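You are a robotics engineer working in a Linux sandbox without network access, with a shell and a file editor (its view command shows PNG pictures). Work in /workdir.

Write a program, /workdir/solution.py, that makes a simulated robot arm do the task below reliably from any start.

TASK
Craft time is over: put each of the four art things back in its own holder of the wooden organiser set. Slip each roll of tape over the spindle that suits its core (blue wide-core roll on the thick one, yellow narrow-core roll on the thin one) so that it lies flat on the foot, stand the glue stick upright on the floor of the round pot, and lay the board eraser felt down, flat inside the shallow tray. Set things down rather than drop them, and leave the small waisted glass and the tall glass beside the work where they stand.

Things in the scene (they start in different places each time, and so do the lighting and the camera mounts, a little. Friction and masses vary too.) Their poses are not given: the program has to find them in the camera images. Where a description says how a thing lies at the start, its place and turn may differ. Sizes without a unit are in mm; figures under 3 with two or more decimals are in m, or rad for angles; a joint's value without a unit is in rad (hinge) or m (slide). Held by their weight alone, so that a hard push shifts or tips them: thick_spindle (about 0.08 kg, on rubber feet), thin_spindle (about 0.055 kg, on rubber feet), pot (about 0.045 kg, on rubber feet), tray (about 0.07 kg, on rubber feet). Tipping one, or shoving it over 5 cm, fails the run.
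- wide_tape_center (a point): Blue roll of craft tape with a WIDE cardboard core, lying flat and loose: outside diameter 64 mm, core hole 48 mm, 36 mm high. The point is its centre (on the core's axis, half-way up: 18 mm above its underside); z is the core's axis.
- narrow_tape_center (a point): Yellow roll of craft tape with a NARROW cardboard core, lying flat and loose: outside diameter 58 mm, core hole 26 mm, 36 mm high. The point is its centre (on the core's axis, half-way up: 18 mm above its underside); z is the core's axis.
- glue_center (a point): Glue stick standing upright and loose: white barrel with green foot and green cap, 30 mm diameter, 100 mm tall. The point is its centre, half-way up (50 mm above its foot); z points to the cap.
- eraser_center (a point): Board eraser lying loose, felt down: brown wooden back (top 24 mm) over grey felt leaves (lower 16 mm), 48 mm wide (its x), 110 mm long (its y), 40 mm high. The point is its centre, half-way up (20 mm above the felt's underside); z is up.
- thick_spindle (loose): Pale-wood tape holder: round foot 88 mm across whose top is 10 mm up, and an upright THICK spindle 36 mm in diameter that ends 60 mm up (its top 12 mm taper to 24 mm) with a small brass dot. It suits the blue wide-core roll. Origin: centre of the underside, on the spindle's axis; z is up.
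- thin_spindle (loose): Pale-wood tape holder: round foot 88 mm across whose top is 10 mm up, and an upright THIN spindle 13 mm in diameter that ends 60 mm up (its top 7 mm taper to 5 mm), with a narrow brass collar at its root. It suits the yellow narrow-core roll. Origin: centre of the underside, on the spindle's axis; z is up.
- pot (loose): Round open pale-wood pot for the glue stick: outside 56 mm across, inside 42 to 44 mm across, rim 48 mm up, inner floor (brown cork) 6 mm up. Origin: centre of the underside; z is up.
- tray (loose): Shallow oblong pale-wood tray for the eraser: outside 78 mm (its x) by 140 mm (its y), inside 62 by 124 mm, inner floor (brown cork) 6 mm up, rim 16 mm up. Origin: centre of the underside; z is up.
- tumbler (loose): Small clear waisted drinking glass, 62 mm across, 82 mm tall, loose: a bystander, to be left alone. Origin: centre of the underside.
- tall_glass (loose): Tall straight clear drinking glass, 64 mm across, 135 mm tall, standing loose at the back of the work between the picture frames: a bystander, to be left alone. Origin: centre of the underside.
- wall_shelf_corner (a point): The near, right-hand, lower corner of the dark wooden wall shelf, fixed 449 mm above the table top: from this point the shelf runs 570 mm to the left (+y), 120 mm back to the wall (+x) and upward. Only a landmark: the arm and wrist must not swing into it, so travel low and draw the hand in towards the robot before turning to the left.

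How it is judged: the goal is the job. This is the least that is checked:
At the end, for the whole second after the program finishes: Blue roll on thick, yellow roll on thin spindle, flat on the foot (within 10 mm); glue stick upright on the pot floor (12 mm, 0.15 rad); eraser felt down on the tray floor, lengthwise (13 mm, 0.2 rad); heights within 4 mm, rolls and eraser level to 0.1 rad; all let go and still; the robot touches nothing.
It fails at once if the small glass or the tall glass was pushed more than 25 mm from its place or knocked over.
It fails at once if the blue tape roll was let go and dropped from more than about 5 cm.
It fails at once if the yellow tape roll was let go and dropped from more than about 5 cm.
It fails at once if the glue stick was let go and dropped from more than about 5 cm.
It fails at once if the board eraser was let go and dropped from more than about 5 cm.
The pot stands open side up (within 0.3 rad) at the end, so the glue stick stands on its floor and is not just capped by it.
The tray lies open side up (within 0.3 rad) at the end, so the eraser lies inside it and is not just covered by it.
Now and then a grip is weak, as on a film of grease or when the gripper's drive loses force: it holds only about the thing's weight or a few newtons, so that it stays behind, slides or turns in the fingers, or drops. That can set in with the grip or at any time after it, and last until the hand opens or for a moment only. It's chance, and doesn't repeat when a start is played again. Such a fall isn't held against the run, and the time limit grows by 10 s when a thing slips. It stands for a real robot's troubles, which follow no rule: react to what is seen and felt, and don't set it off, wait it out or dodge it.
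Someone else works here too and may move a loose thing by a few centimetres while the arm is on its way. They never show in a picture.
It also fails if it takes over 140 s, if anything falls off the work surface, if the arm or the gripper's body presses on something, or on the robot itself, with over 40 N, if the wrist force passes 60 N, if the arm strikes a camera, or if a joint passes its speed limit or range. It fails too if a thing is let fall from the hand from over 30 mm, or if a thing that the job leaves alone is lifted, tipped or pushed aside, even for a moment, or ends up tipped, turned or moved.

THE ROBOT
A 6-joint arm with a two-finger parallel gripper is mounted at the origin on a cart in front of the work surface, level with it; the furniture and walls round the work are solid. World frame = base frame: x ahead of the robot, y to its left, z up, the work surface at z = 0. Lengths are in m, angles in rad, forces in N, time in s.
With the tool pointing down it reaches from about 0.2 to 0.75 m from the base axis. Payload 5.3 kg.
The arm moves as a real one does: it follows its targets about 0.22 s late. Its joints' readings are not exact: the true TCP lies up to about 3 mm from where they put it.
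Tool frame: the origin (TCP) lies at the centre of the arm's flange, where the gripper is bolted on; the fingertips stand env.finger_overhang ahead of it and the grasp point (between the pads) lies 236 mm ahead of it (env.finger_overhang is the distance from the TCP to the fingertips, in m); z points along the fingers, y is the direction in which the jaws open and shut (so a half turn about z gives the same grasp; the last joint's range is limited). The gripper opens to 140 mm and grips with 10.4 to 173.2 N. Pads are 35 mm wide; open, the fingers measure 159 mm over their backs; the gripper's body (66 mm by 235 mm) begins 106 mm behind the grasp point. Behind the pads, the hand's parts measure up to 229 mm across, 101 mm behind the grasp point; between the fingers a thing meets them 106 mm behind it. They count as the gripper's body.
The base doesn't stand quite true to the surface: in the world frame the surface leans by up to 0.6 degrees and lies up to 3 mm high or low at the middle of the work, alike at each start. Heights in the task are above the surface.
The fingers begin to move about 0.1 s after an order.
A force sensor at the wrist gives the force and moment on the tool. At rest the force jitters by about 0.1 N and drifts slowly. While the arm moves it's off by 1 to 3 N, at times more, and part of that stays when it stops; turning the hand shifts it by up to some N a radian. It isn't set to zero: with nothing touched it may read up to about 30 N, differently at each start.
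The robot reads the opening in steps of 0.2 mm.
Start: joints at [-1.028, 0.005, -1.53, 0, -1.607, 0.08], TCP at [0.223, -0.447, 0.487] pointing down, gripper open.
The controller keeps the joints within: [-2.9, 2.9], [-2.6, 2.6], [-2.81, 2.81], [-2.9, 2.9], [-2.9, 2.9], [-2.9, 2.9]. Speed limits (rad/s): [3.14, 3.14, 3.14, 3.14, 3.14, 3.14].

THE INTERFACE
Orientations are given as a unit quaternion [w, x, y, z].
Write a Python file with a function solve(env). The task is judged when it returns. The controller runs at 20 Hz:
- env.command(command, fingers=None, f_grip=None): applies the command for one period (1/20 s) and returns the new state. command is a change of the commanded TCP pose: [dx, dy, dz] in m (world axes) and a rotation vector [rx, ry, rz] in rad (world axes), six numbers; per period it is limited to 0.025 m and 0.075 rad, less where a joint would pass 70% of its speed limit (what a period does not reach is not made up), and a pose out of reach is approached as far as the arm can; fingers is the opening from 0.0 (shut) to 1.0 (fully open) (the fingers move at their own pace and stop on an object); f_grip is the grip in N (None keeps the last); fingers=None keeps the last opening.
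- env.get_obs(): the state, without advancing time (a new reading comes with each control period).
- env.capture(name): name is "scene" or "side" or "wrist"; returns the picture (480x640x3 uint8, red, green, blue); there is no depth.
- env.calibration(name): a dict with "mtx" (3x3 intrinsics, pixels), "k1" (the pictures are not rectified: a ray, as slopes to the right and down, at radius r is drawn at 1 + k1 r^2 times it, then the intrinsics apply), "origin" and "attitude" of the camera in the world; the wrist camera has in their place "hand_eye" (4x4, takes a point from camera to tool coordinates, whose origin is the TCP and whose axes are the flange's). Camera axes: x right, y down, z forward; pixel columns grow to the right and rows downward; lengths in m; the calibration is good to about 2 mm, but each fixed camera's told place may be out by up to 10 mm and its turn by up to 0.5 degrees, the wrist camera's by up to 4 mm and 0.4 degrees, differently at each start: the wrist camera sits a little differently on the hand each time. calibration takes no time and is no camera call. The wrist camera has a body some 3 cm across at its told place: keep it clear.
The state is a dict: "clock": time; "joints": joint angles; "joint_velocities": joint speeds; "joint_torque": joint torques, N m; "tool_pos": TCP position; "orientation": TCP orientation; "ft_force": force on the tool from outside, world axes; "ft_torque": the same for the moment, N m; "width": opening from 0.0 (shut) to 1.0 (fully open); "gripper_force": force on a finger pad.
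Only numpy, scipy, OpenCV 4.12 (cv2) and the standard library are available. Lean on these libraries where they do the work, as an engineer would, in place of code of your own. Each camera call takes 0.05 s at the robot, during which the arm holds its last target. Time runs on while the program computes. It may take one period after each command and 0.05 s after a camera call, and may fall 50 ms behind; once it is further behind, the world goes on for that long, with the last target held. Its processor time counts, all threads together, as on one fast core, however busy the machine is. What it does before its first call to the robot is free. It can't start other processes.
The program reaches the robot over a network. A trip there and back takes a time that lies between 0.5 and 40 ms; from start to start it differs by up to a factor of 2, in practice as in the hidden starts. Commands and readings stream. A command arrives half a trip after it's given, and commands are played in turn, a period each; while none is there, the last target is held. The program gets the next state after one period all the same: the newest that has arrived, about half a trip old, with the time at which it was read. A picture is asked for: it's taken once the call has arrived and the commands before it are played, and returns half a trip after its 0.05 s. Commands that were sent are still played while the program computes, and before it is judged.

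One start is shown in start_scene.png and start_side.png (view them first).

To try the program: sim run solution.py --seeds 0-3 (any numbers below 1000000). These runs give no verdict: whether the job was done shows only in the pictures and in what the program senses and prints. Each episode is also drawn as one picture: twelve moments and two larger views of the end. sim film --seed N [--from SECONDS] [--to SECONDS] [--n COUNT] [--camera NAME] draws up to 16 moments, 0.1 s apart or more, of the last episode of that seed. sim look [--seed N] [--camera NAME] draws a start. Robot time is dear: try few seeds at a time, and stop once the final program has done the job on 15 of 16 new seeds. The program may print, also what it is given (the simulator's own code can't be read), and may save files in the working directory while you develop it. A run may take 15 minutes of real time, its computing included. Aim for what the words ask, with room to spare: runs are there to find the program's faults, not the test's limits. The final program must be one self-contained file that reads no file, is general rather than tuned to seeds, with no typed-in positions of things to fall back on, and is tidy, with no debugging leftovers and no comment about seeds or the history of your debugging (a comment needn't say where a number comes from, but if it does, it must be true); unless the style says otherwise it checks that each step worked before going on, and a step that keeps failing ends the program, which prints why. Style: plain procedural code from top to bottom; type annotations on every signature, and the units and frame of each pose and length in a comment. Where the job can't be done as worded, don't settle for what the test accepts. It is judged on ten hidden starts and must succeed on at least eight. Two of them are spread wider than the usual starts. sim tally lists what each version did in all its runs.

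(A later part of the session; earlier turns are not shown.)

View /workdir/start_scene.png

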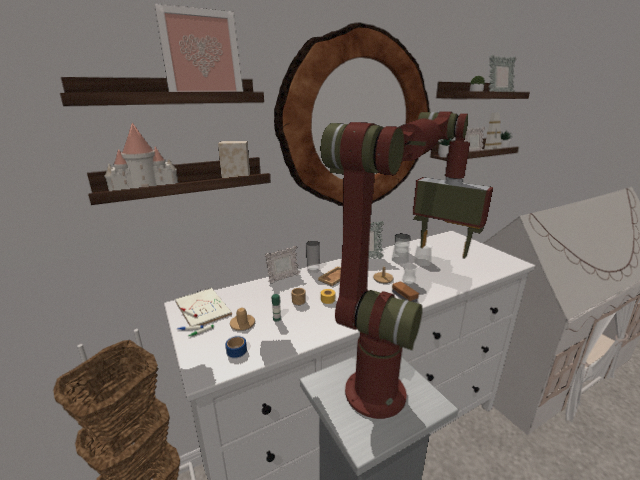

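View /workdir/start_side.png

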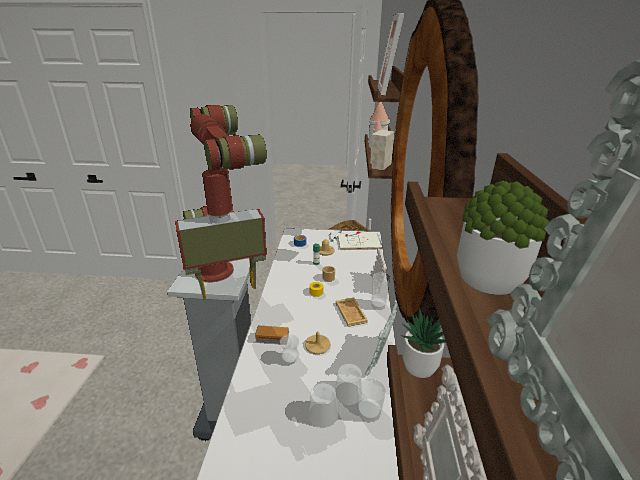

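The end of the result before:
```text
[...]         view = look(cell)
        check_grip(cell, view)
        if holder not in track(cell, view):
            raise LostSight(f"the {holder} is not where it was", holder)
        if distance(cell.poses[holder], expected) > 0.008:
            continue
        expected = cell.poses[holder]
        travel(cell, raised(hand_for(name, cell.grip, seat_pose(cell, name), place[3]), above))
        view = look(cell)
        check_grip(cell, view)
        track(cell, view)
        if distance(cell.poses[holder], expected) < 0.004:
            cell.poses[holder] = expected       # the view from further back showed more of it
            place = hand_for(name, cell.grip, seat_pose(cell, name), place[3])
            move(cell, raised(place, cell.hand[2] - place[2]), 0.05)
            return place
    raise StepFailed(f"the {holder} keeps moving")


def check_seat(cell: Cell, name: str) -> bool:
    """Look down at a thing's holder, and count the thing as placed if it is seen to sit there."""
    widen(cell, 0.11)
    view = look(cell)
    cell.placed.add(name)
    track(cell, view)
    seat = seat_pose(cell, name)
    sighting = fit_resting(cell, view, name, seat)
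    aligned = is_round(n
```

```bash
cd /workdir && sed -n 300,448p solution.py
```

```bash
cd /workdir && sed -n '/^def check_seat/,$p' solution.py; awk 'length>120' solution.py; cat dev/t5.py; cat dev/hook.py
```

```text
    hull = cv2.convexHull(np.round(project(cell, cell.hand_eye, points)).astype(np.int32))
    cv2.fillConvexPoly(mask, hull, 1)
    cv2.polylines(mask, [hull], True, 1, 2 * margin)


def hand_mask(cell: Cell, shape: tuple[int, ...], opening: float) -> Array:
    """An image that is 1 where the gripper, at an opening (m), blocks the wrist camera's view."""
    hidden = np.zeros(shape, np.float32)
    hidden[int(project(cell, cell.hand_eye, np.array([0.033, 0.0, 0.126]))[1]):] = 1
    for side in (-1, 1):
        pad = side * opening / 2                # m, tool y
        tip = box_points((-0.015, pad, 0.24), (0.017, pad + side * 0.010, 0.248), 1.0)
        root = box_points((-0.020, pad, 0.13), (0.026, pad + side * 0.016, 0.135), 1.0)
        paint_out(cell, hidden, np.vstack([tip, root]), 4)
        paint_out(cell, hidden, box_points((-0.02, pad, 0.11), (0.03, side * 0.12, 0.138), 0.03), 4)
    return hidden


def despeckled(mask: Array) -> Array:
    """A true-or-false image as zeros and ones, without lone pixels."""
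    return cv2.medianBlur(mask.astype(np.uint8), 3).astype(np.float32)


def standing_out(mask: Array, score: Array, step: float) -> Array:
    """A mask with a gap cut round every patch that scores a step higher than its surroundings."""
    return despeckled((mask > 0) & (score > cv2.dilate(score, np.ones((13, 13))) - step))


def make_view(cell: Cell, picture: Array, state: dict) -> View:
    """Split a picture into colours, with the white dresser top as the neutral.

    Glare pales the things and tinted light colours the shadows, so each colour is cut out at
    several strengths, and the fit of a shape decides between them."""
    image = cv2.GaussianBlur(picture.astype(np.float32), (0, 0), 0.7)
    few = image[:360:8, ::8].reshape(-1, 3)
    white = np.median(few[few.min(axis=1) >= np.percentile(few.min(axis=1), 70)], axis=0)
    red, green, blue = (channel / level for channel, level in zip(cv2.split(image), white))
    hue, saturation, value = cv2.split(cv2.cvtColor(cv2.merge([red, green, blue]), cv2.COLOR_RGB2HSV))
    hidden = hand_mask(cell, hue.shape, state["width"] * FULL_OPENING)
    strength = (1 - hidden) * saturation * value / (value + 0.05)

    hues = {"wood": (10, 62, red - blue), "green": (115, 180, green - red), "blue": (200, 245, blue - red)}
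    layers = {colour: [Layer(despeckled((hue > low) & (hue < high) & (strength > level)), tint)
                       for level in (0.11, 0.20, 0.045, 0.29)] for colour, (low, high, tint) in hues.items()}
    # The yellow roll and the eraser pass for wood, and have a layer more that parts them from it.
    wood, yellowness = layers["wood"][0].mask, green - blue
    yellow = cv2.GaussianBlur(layers["wood"][1].mask * np.minimum(hue, 40), (0, 0), 0.5)
    layers["yellow"] = [*(Layer(layer.mask, yellowness) for layer in layers["wood"]),
                        Layer(standing_out(wood, yellow, 3.5), yellowness)]
    brown = cv2.GaussianBlur(wood * (saturation - 0.02 * hue + 0.4), (0, 0), 0.8)
    layers["brown"] = [*layers["wood"], Layer(standing_out(wood, brown, 0.055), brown)]
    tool = measured_pose(state)
    return View(tool, tool @ cell.hand_eye, green, layers, (strength > 0.22).astype(np.float32), hidden)


def finger_marks(pictures: list[Array]) -> Array:
    """Columns of the open pads' edges and rows of the fingertips (px), in FINGER_MARKS' order."""
    bright = np.max([picture[..., 2] for picture in pictures], axis=0).astype(np.float32)
    columns, rows = [], []
    for inward, first, last in ((1, 170, 260), (-1, 455, 545)):
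        patch = bright[240:340, first:last]
        level = (np.percentile(patch, 10) + np.percentile(patch, 70)) / 2
        fine = cv2.resize(patch, None, fx=8, fy=8, interpolation=cv2.INTER_CUBIC) < level
        _, labels, stats, _ = cv2.connectedComponentsWithStats(fine.astype(np.uint8))
        finger = labels == 1 + np.argmax(stats[1:, cv2.CC_STAT_AREA])
        top = int(np.argmax(finger.sum(axis=1) >= 48))
        edge = [np.flatnonzero(row)[-1 if inward > 0 else 0] for row in finger[top + 160:top + 360]]
        columns.append(first + (np.mean(edge) - 3.5) / 8)
        rows.append(240 + (top - 3.5) / 8)
    return np.array(columns + rows)


def correct_hand_eye(cell: Cell, pictures: list[Array]) -> None:
    """Shift and roll the told camera mount until the fingers lie where the pictures show them."""
    seen = finger_marks(pictures)

    def mount(change: Array) -> Array:
        """The told mount, shifted by change[:3] (m, camera frame) and rolled by change[3] (rad)."""
        return cell.hand_eye @ make_pose(change[:3], change[3])

    def error(change: Array) -> Array:
        """Predicted less seen finger marks (px)."""
        pixels = project(cell, mount(change), FINGER_MARKS)
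        return np.r_[pixels[:2, 0], pixels[2:, 1]] - seen

    change = least_squares(error, np.zeros(4), x_scale=0.001).x
    if np.linalg.norm(change[:3]) > 0.015:
        raise StepFailed("the fingertips are not where the camera's calibration puts them")
    cell.hand_eye = mount(change)


# ---------------------------------------------------------------------------------- outlines
def outline(cell: Cell, view: View, corners: Array, count: int = 72) -> tuple[Array, Array]:
    """Points (m, world) spread round the outline of a convex body with the given corners
    (m, world), and the outline's outward normals in the picture."""
    pixels = project(cell, view.camera, corners)
    order = cv2.convexHull(pixels.astype(np.float32), returnPoints=False)[:, 0]
    start, end = order, np.roll(order, -1)
    sides = pixels[end] - pixels[start]
    lengths = np.linalg.norm(sides, axis=1) + 1e-9
    ends = np.cumsum(lengths)
    along = (np.arange(count) + 0.5) * ends[-1] / count
    side = np.searchsorted(ends, along)
    back = ((ends[side] - along) / lengths[side])[:, None]
    points = corners[end[side]] * (1 - back) + corners[start[side]] * back
    return points, sides[side][:, ::-1] * [1, -1] / lengths[side][:, None]


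def colour_outline(cell: Cell, view: View, name: str, pose: Array) -> tuple[Array, Array]:
    """Outline of a thing's main band and, when it lies on its side, of the outer half of any other."""
    shape = SHAPES[name]
    points, normals = outline(cell, view, transform(pose, prism_points(shape, shape.bands[0])))
    for band in shape.bands[1:] if abs(pose[2, 2]) < 0.5 else ():
        more, directions = outline(cell, view, transform(pose, prism_points(shape, band)))
        away = project(cell, view.camera, more.mean(axis=0)) - project(cell, view.camera, points.mean(axis=0))
        outer = directions @ away > 0.3 * np.linalg.norm(away)
        points, normals = np.vstack([points, more[outer]]), np.vstack([normals, directions[outer]])
    return points, normals


def find_edges(view: View, layer: Layer, pixels: Array, normals: Array, reach: int) -> Array:
    """Offset (px) along each normal to the nearest place within reach (px) where a colour ends,
    or NaN if there is none."""
    steps = np.arange(-reach - 3, reach + 4)
    lines = pixels[:, None] + normals[:, None] * steps[:, None]
    inside = sample(layer.mask, lines) > 0.5
    hidden = sample(view.hidden, lines, 1.0) > 0.01
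    ends = inside[:, 1:-4] & inside[:, 2:-3] & ~inside[:, 3:-2] & ~inside[:, 4:-1] & ~hidden[:, 5:]
    nearest = np.where(ends, np.abs(steps[2:-3] + 0.5), np.inf).argmin(axis=1)
    window = nearest[:, None] + np.arange(5)
    fall = np.take_along_axis(-np.diff(sample(layer.tint, lines), axis=1), window, axis=1)
    weight = np.maximum(fall, 0) ** 2 + 1e-9
    offsets = (weight * (steps[window] + 0.5)).sum(axis=1) / weight.sum(axis=1) + EDGE_BLEED
    return np.where(ends.any(axis=1), offsets, np.nan)


def rate(cell: Cell, view: View, layer: Layer, name: str, pose: Array) -> Sighting:
    """How well a thing at a pose agrees with a layer of a view."""
    points, normals = colour_outline(cell, view, name, pose)
    pixels = project(cell, view.camera, points)
    hit = np.abs(find_edges(view, layer, pixels, normals, 4)) < 2.3
    lines = pixels[:, None] + normals[:, None] * np.arange(-4, 5)[:, None]
    rest = ~hit & (sample(view.hidden, lines, 1.0) < 0.01).all(axis=1)
    merged = rest & (sample(layer.mask, lines)[:, 1:] > 0.5).all(axis=1)
    tint = view.layers[SHAPES[name].colour][0].tint
    vividness = np.minimum(sample(tint, lines[:, :1]) / (sample(view.grey, lines[:, :1]) + 0.05), 0.6)
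    return Sighting(pose, hit.mean(), merged.mean(), (rest & ~merged).mean(), vividness.mean())
```

```text
def check_seat(cell: Cell, name: str) -> bool:
    """Look down at a thing's holder, and count the thing as placed if it is seen to sit there."""
    widen(cell, 0.11)
    view = look(cell)
    cell.placed.add(name)
    track(cell, view)
    seat = seat_pose(cell, name)
    sighting = fit_resting(cell, view, name, seat)
    aligned = is_round(name) or abs(heading(np.linalg.inv(seat) @ sighting.pose)) < 0.12
    if is_clear(sighting, 0.4) and distance(sighting.pose, seat) < 0.009 and aligned:
        return True
    cell.placed.remove(name)
    return False


def put_away(cell: Cell, name: str) -> None:
    """Take a thing, seat it in its holder and check that it is there."""
    seat = seat_pose(cell, name)
    if distance(cell.poses[name], seat) < 0.015:        # it may have fallen into place
        travel(cell, np.array([min(seat[0, 3] - 0.02, 0.52), seat[1, 3], 0.18, 0.0, 0.25]))
        if check_seat(cell, name):
            return
        if cell.poses[name][2, 2] > 0.9:
            cell.poses[name][2, 3] = max(cell.poses[name][2, 3], seat[2, 3])
    plan = take(cell, name)
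    if not plan.direct:
        set_down(cell, roomy_spot(cell, plan.pick))
        raise StepFailed(f"there was no room to put the {name} away from where it lay")
    place = carry_to_holder(cell, name)
    holder = HOLDER_OF[name]
    if lower(cell, place) > min(0.012, 0.65 * (SHAPES[holder].height - SEAT[holder])):
        rise(cell, 0.02)
        measure_grip(cell, look(cell))
        raise StepFailed(f"the {name} stopped short of its seat")
    let_go(cell, seat_pose(cell, name))
    if not check_seat(cell, name):
        raise LostSight(f"the {name} is not seen in its holder", name)


def set_aside(cell: Cell) -> None:
    """Put the held thing on the nearest free spot of the dresser top: upright if it nearly is, or
    else as it lies."""
    name, solids = cell.held, obstacles(cell, (cell.held,))
    pose = tool_pose(cell.hand) @ cell.grip
    if pose[2, 2] > 0.7:
        below = hand_for(name, cell.grip, standing(cell, pose), cell.hand[3])
    else:
        below = raised(cell.hand, -height_over_top(cell, name, pose))
    spots = spots_near(below[:2], 0.02)
    hands = np.array([shifted(cell, below, spot, below[3]) for spot in spots])
    detours = np.linalg.norm(spots - below[:2], axis=1)
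    set_down(cell, hands[np.argmin(crowding(clearances(hands, loaded_points(cell), solids)) + 30 * detours)])


def recover(cell: Cell, failure: StepFailed) -> None:
    """After a failed step, empty the hand, rise, and find what has gone astray."""
    astray = list(failure.args[1:])
    if cell.held:
        try:
            set_aside(cell)
        except LostSight as drop:
            print(drop.args[0])
            astray.append(drop.args[1])
    state = wait(cell, 0.2)
    if state["gripper_force"] > 0.5 or state["width"] * FULL_OPENING < cell.opening - 0.005:
        set_opening(cell, cell.opening + FINGER_ROOM)
        wait(cell, 0.3)
    rise(cell, max([0.06] + [thing_solid(name, pose)[7] + 0.045 for name, pose in cell.poses.items()
                             if np.linalg.norm(pose[:2, 3] - cell.hand[:2]) < 0.06]) - cell.hand[2])
    for name in astray:
        search(cell, name)


def solve(env: Any) -> None:
    """Put the four art things in their holders, or print why that could not be done."""
    camera, tool = env.calibration("wrist"), measured_pose(env.get_obs())
    hand = np.array([*transform(tool, np.array([0, 0, GRASP_REACH])), heading(tool), 0.0])
    cell = Cell(env, np.array(camera["mtx"]), camera["k1"], np.array(camera["hand_eye"]), hand)
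    attempts = dict.fromkeys(HOLDER_OF, 0)
    try:
        survey(cell)
        while left := [name for name in HOLDER_OF if name not in cell.placed]:
            name = min(left, key=lambda thing: plan_for(cell, thing).cost
                       + np.linalg.norm(cell.poses[thing][:2, 3] - cell.hand[:2]) / SPEED)
            try:
                put_away(cell, name)
                print(f"the {name} is in its holder")
            except StepFailed as failure:
                attempts[name] += 1
                if attempts[name] == ATTEMPTS:
                    raise
                print(f"{failure.args[0]}; trying again")
                recover(cell, failure)
    except StepFailed as failure:
        print(f"giving up: {failure.args[0]}")
import pickle,glob
exec(open('solution.py').read())
np.set_printoptions(precision=2,suppress=True,linewidth=170)
E=[]
for f in glob.glob('dev/run_*.pkl'):
    d=pickle.load(open(f,'rb')); L=d['log'][::10]
    W=wrist_poses(np.array([measured_pose(l) for l in L])); q=np.array([l['joints'] for l in L])
    for sg in (1,-1):
        ax=(Rotation.from_euler('ZYZ',np.c_[q[:,0],q[:,1]-q[:,2],sg*q[:,3]])).apply([0,1,0])
        E.append(np.degrees(np.arccos(np.clip((ax*W[:,:3,2]).sum(1),-1,1))).max())
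    if 'he' not in d: continue
    c=d['cal']['wrist']; cell=Cell(None,c['mtx'],c['k1'],d['he'],None,d['plane']); out=[]
    for i,(n,p) in d.get('seats',{}).items():
        o,im=d['shots'][i]; r=fit_resting(cell,make_view(cell,im,o),n,p); out.append('%s %.2f/%.2f/%.2f %.1f'%(n[:3],r.hits,r.merged,r.misses,1e3*distance(r.pose,p)))
    g=[]
    for i,(n,G) in d.get('grips',{}).items():
        o,im=d['shots'][i]; v=make_view(cell,im,o); r=fit(cell,v,n,v.tool@G,np.eye(6),()); g.append(r.misses/max(r.hits,.01))
    print(f,out,'worst miss ratio %.2f'%max(g), 'joints',np.abs(q).max(0))
print(np.array(E).reshape(-1,2).max(0))

# ---- development recorder
import pickle as _pk, time as _tm, traceback as _tb
np.set_printoptions(precision=4,suppress=True,linewidth=170)
_C=[]; _solve=solve; _R={'shots':[],'log':[],'ev':[]}; _print=print
class _Env:
    def __init__(s,e): s.e=e
    def __getattr__(s,n): return getattr(s.e,n)
    def command(s,*a,**k):
        o=s.e.command(*a,**k); o=dict(o,sq=k.get('f_grip'),held=_C[0].held if _C else None); _R['log'].append(o); return o
    def capture(s,n):
        im=s.e.capture(n); _R['shots'].append((s.e.get_obs(),im)); return im
def _t(): return _R['log'][-1]['clock'] if _R['log'] else 0
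def print(*a): _print('%5.1f #%d'%(_t(),len(_R['shots'])-1),*a)
def _ev(*a): _R['ev'].append('%5.1f #%d '%(_t(),len(_R['shots'])-1)+' '.join(map(str,a)))
def _fs(s): return '%s h%.2f g%.2f m%.2f'%((s.pose[:3,3]*1e3).round(1),s.hits,s.merged,s.misses)
def _wrap(n,after=None,before=None):
    f=globals()[n]
    def g(*a):
        if before: before(*a)
        r=f(*a)
        if after: after(r,*a)
        return r
    globals()[n]=g
_wrap('survey',lambda r,c:(_R.update(he=c.hand_eye,plane=c.plane,poses=dict(c.poses),glasses=c.glasses),_ev('survey',c.plane,[g[:2] for g in c.glasses],{k:v[:2,3].round(3) for k,v in c.poses.items()})))
_wrap('approach',lambda r,c,n:(_ev('plan',n,r),_R.setdefault('sum',[]).append('%s gap%.0f p%.2f'%(n[:4],r.gap*1e3,r.pick[4]))))
_wrap('track',lambda r,c,v:_ev('track',{k:_fs(s) for k,s in r.items()}))
_wrap('lower',lambda r,c,g:(_ev('lower',r),_R['sum'].append('dz%.1f'%(r*1e3))))
def _cg(c,v):
    _R.setdefault('grips',{})[len(_R['shots'])-1]=(c.held,c.grip.copy()); _ev('grip',c.held,(c.grip[:3,3]*1e3).round(1),_fs(fit(c,v,c.held,v.tool@c.grip,np.eye(6),())),'w%.1f'%(c.opening*1e3))
_wrap('check_grip',None,_cg)
def _seat(r,c,n):
    v=make_view(c,_R['shots'][-1][1],_R['shots'][-1][0])
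    s=fit_resting(c,v,n,seat_pose(c,n)); _R.setdefault('seats',{})[len(_R['shots'])-1]=(n,seat_pose(c,n)); _ev('seated',n,r,_fs(s),distance(s.pose,seat_pose(c,n)))
    _R['sum'].append('off%.1f h%.2f |'%(1e3*distance(s.pose,seat_pose(c,n)),s.hits))
_wrap('check_seat',_seat)
_wrap('search',lambda r,c,n:print('  found',n,c.poses[n][:3,3],'up',c.poses[n][:3,2]))
_wrap('survey',None,lambda c:_C.append(c))
def solve(env):
    _R['cal']={'wrist':env.calibration('wrist')}
    try: _solve(_Env(env))
    except Exception: _print(_tb.format_exc())
    _print(' '.join(_R.get('sum',[])))
    L=_R['log']; i=0
    while i<len(L):
        if L[i]['held'] and L[i]['gripper_force']<12:
            j=i
            while j<len(L) and L[j]['held']: j+=1
            _print('  weak',L[i]['held'],'%.1f-%.1f'%(L[i]['clock'],L[j-1]['clock']),[round(float(l['gripper_force']),1) for l in L[i:j][:8]+L[i+8:j:10]]); i=j
        i+=1
    _R['t']=_t()
    key=int(abs(env.calibration('side')['origin'][0])*1e7); _print('KEY',key)
    _pk.dump(_R,open('/workdir/dev/r_%d.pkl'%key,'wb'))
```

```bash
cd /workdir && cat > dev/t6.py <<'E'
import pickle
exec(open('solution.py').read())
d=pickle.load(open('dev/run_107.pkl','rb'))
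c=d['cal']['wrist']; cell=Cell(None,c['mtx'],c['k1'],d['he'],None,d['plane'])
for i,(n,p) in d['seats'].items():
    if n!='yellow roll': continue
    o,im=d['shots'][i]; v=make_view(cell,im,o)
    for L in v.layers['yellow']:
        r=fit_layer(cell,v,L,n,p,sliding(n,p),REACHES); print(r.hits,r.merged,r.misses,distance(r.pose,p))
    px=project(cell,v.camera,p[:3,3]).astype(int)
    cr=lambda a:a[max(px[1]-100,0):px[1]+80,px[0]-90:px[0]+90]
    cv2.imwrite('m.png',cv2.resize(np.hstack([cr(im[...,::-1])]+[cr(np.dstack([L.mask*255]*3).astype(np.uint8)) for L in v.layers['yellow']]),None,fx=1.5,fy=1.5))
E
python3 dev/t6.py
```

View /workdir/m.png

```text
0.2916666666666667 0.6944444444444444 0.013888888888888888 0.0020003729181635997
0.3055555555555556 0.6527777777777778 0.041666666666666664 0.0021253809896388696
0.2916666666666667 0.6944444444444444 0.013888888888888888 0.0017404430406730339
0.3194444444444444 0.6527777777777778 0.027777777777777776 0.0021357965379602516
0.5972222222222222 0.3888888888888889 0.013888888888888888 0.002090021196572242
```

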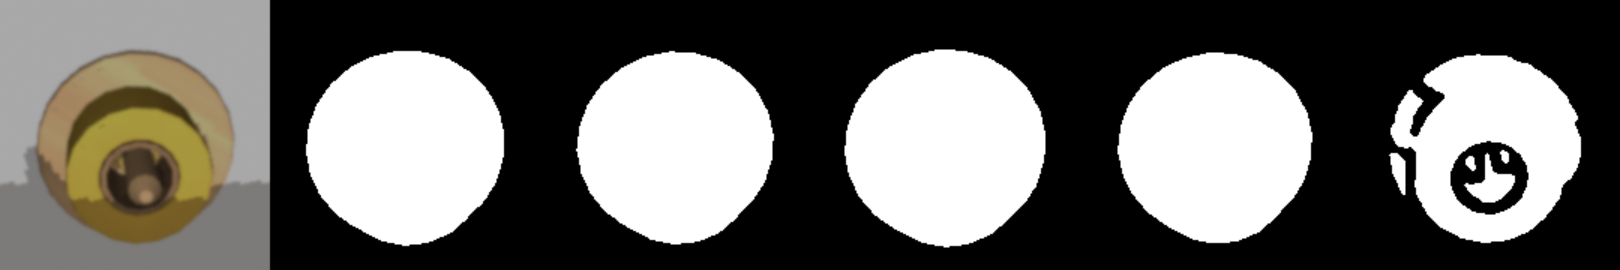

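```bash
cd /workdir && cat > dev/t6.py <<'E'
import pickle,glob
exec(open('solution.py').read())
for f in sorted(glob.glob('dev/run_*.pkl')):
  d=pickle.load(open(f,'rb'))
  if 'seats' not in d: continue
  c=d['cal']['wrist']; cell=Cell(None,c['mtx'],c['k1'],d['he'],None,d['plane'])
  for i,(n,p) in d['seats'].items():
    if n!='yellow roll': continue
    o,im=d['shots'][i]; v=make_view(cell,im,o)
    image = cv2.GaussianBlur(im.astype(np.float32), (0, 0), 0.7)
    few = image[:360:8, ::8].reshape(-1, 3)
    white = np.median(few[few.min(axis=1) >= np.percentile(few.min(axis=1), 70)], axis=0)
    hue,sat,val=cv2.split(cv2.cvtColor(image/white.astype(np.float32),cv2.COLOR_RGB2HSV))
    wood=v.layers['wood'][0].mask; T=v.layers['yellow'][0].tint
    Ls=[v.layers['yellow'][-1]]
    for k,st in ((0,.08),(0,.12),(0.01,.12),(0.01,.18),(0.02,.2)):
        sc=cv2.GaussianBlur(wood*(sat+k*hue),(0,0),.5); Ls.append(Layer(standing_out(wood,sc,st),T))
    print(f[8:-4].ljust(4),' | '.join('%.2f/%.2f/%.2f %.1f'%(r.hits,r.merged,r.misses,1e3*distance(r.pose,p)) for r in [fit_layer(cell,v,L,n,p,sliding(n,p),REACHES) for L in Ls]))
E
python3 dev/t6.py
```

```text
0    1.00/0.00/0.00 0.8 | 1.00/0.00/0.00 0.8 | 1.00/0.00/0.00 0.8 | 1.00/0.00/0.00 0.8 | 1.00/0.00/0.00 0.8 | 1.00/0.00/0.00 0.8
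1    0.97/0.00/0.03 1.0 | 0.82/0.00/0.18 1.0 | 0.85/0.14/0.01 1.1 | 0.94/0.00/0.06 0.9 | 0.92/0.01/0.07 1.2 | 0.99/0.00/0.01 1.1
10   1.00/0.00/0.00 1.2 | 1.00/0.00/0.00 1.2 | 1.00/0.00/0.00 1.2 | 1.00/0.00/0.00 1.2 | 1.00/0.00/0.00 1.2 | 1.00/0.00/0.00 1.2
100  0.92/0.00/0.08 2.3 | 0.81/0.00/0.19 2.5 | 0.65/0.24/0.11 2.5 | 0.83/0.00/0.17 2.5 | 0.68/0.28/0.04 2.4 | 0.89/0.00/0.11 2.6
101  1.00/0.00/0.00 2.0 | 1.00/0.00/0.00 2.0 | 1.00/0.00/0.00 2.0 | 1.00/0.00/0.00 2.0 | 1.00/0.00/0.00 2.0 | 1.00/0.00/0.00 2.0
103  0.89/0.01/0.10 2.3 | 0.88/0.00/0.12 2.0 | 0.88/0.03/0.10 2.1 | 0.92/0.00/0.08 1.9 | 0.90/0.06/0.04 2.1 | 0.97/0.00/0.03 2.1
104  0.99/0.01/0.00 1.4 | 1.00/0.00/0.00 1.4 | 1.00/0.00/0.00 1.3 | 1.00/0.00/0.00 1.4 | 1.00/0.00/0.00 1.3 | 1.00/0.00/0.00 1.3
105  1.00/0.00/0.00 1.5 | 0.96/0.00/0.04 1.5 | 0.96/0.00/0.04 1.5 | 0.96/0.00/0.04 1.5 | 0.97/0.00/0.03 1.5 | 0.97/0.00/0.03 1.5
107  0.60/0.39/0.01 2.1 | 0.96/0.00/0.04 1.6 | 0.97/0.00/0.03 1.5 | 0.97/0.00/0.03 1.5 | 0.99/0.00/0.01 1.5 | 0.97/0.00/0.03 1.5
2    1.00/0.00/0.00 1.1 | 0.93/0.00/0.07 1.1 | 0.96/0.00/0.04 1.1 | 0.96/0.00/0.04 1.1 | 0.99/0.00/0.01 1.1 | 0.96/0.00/0.04 1.1
3    1.00/0.00/0.00 1.1 | 1.00/0.00/0.00 1.2 | 1.00/0.00/0.00 1.1 | 1.00/0.00/0.00 1.1 | 1.00/0.00/0.00 1.1 | 1.00/0.00/0.00 1.1
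4    0.89/0.00/0.11 1.5 | 0.76/0.00/0.24 1.7 | 0.81/0.10/0.10 1.7 | 0.81/0.00/0.19 1.6 | 0.93/0.01/0.06 1.8 | 0.90/0.00/0.10 1.6
5    0.90/0.08/0.01 1.5 | 0.99/0.00/0.01 1.5 | 1.00/0.00/0.00 1.5 | 1.00/0.00/0.00 1.5 | 1.00/0.00/0.00 1.5 | 0.97/0.00/0.03 1.5
6    0.88/0.10/0.03 1.3 | 0.99/0.00/0.01 1.2 | 0.99/0.00/0.01 1.2 | 0.99/0.00/0.01 1.2 | 0.99/0.00/0.01 1.2 | 0.99/0.00/0.01 1.2
7    0.99/0.00/0.01 1.4 | 1.00/0.00/0.00 1.5 | 1.00/0.00/0.00 1.5 | 1.00/0.00/0.00 1.5 | 1.00/0.00/0.00 1.4 | 1.00/0.00/0.00 1.4
8    0.96/0.03/0.01 1.5 | 1.00/0.00/0.00 1.7 | 1.00/0.00/0.00 1.7 | 1.00/0.00/0.00 1.6 | 1.00/0.00/0.00 1.5 | 1.00/0.00/0.00 1.6
9    0.99/0.00/0.01 1.4 | 0.85/0.00/0.15 1.5 | 0.86/0.00/0.14 1.4 | 0.83/0.00/0.17 1.5 | 0.86/0.00/0.14 1.4 | 0.83/0.00/0.17 1.5
```

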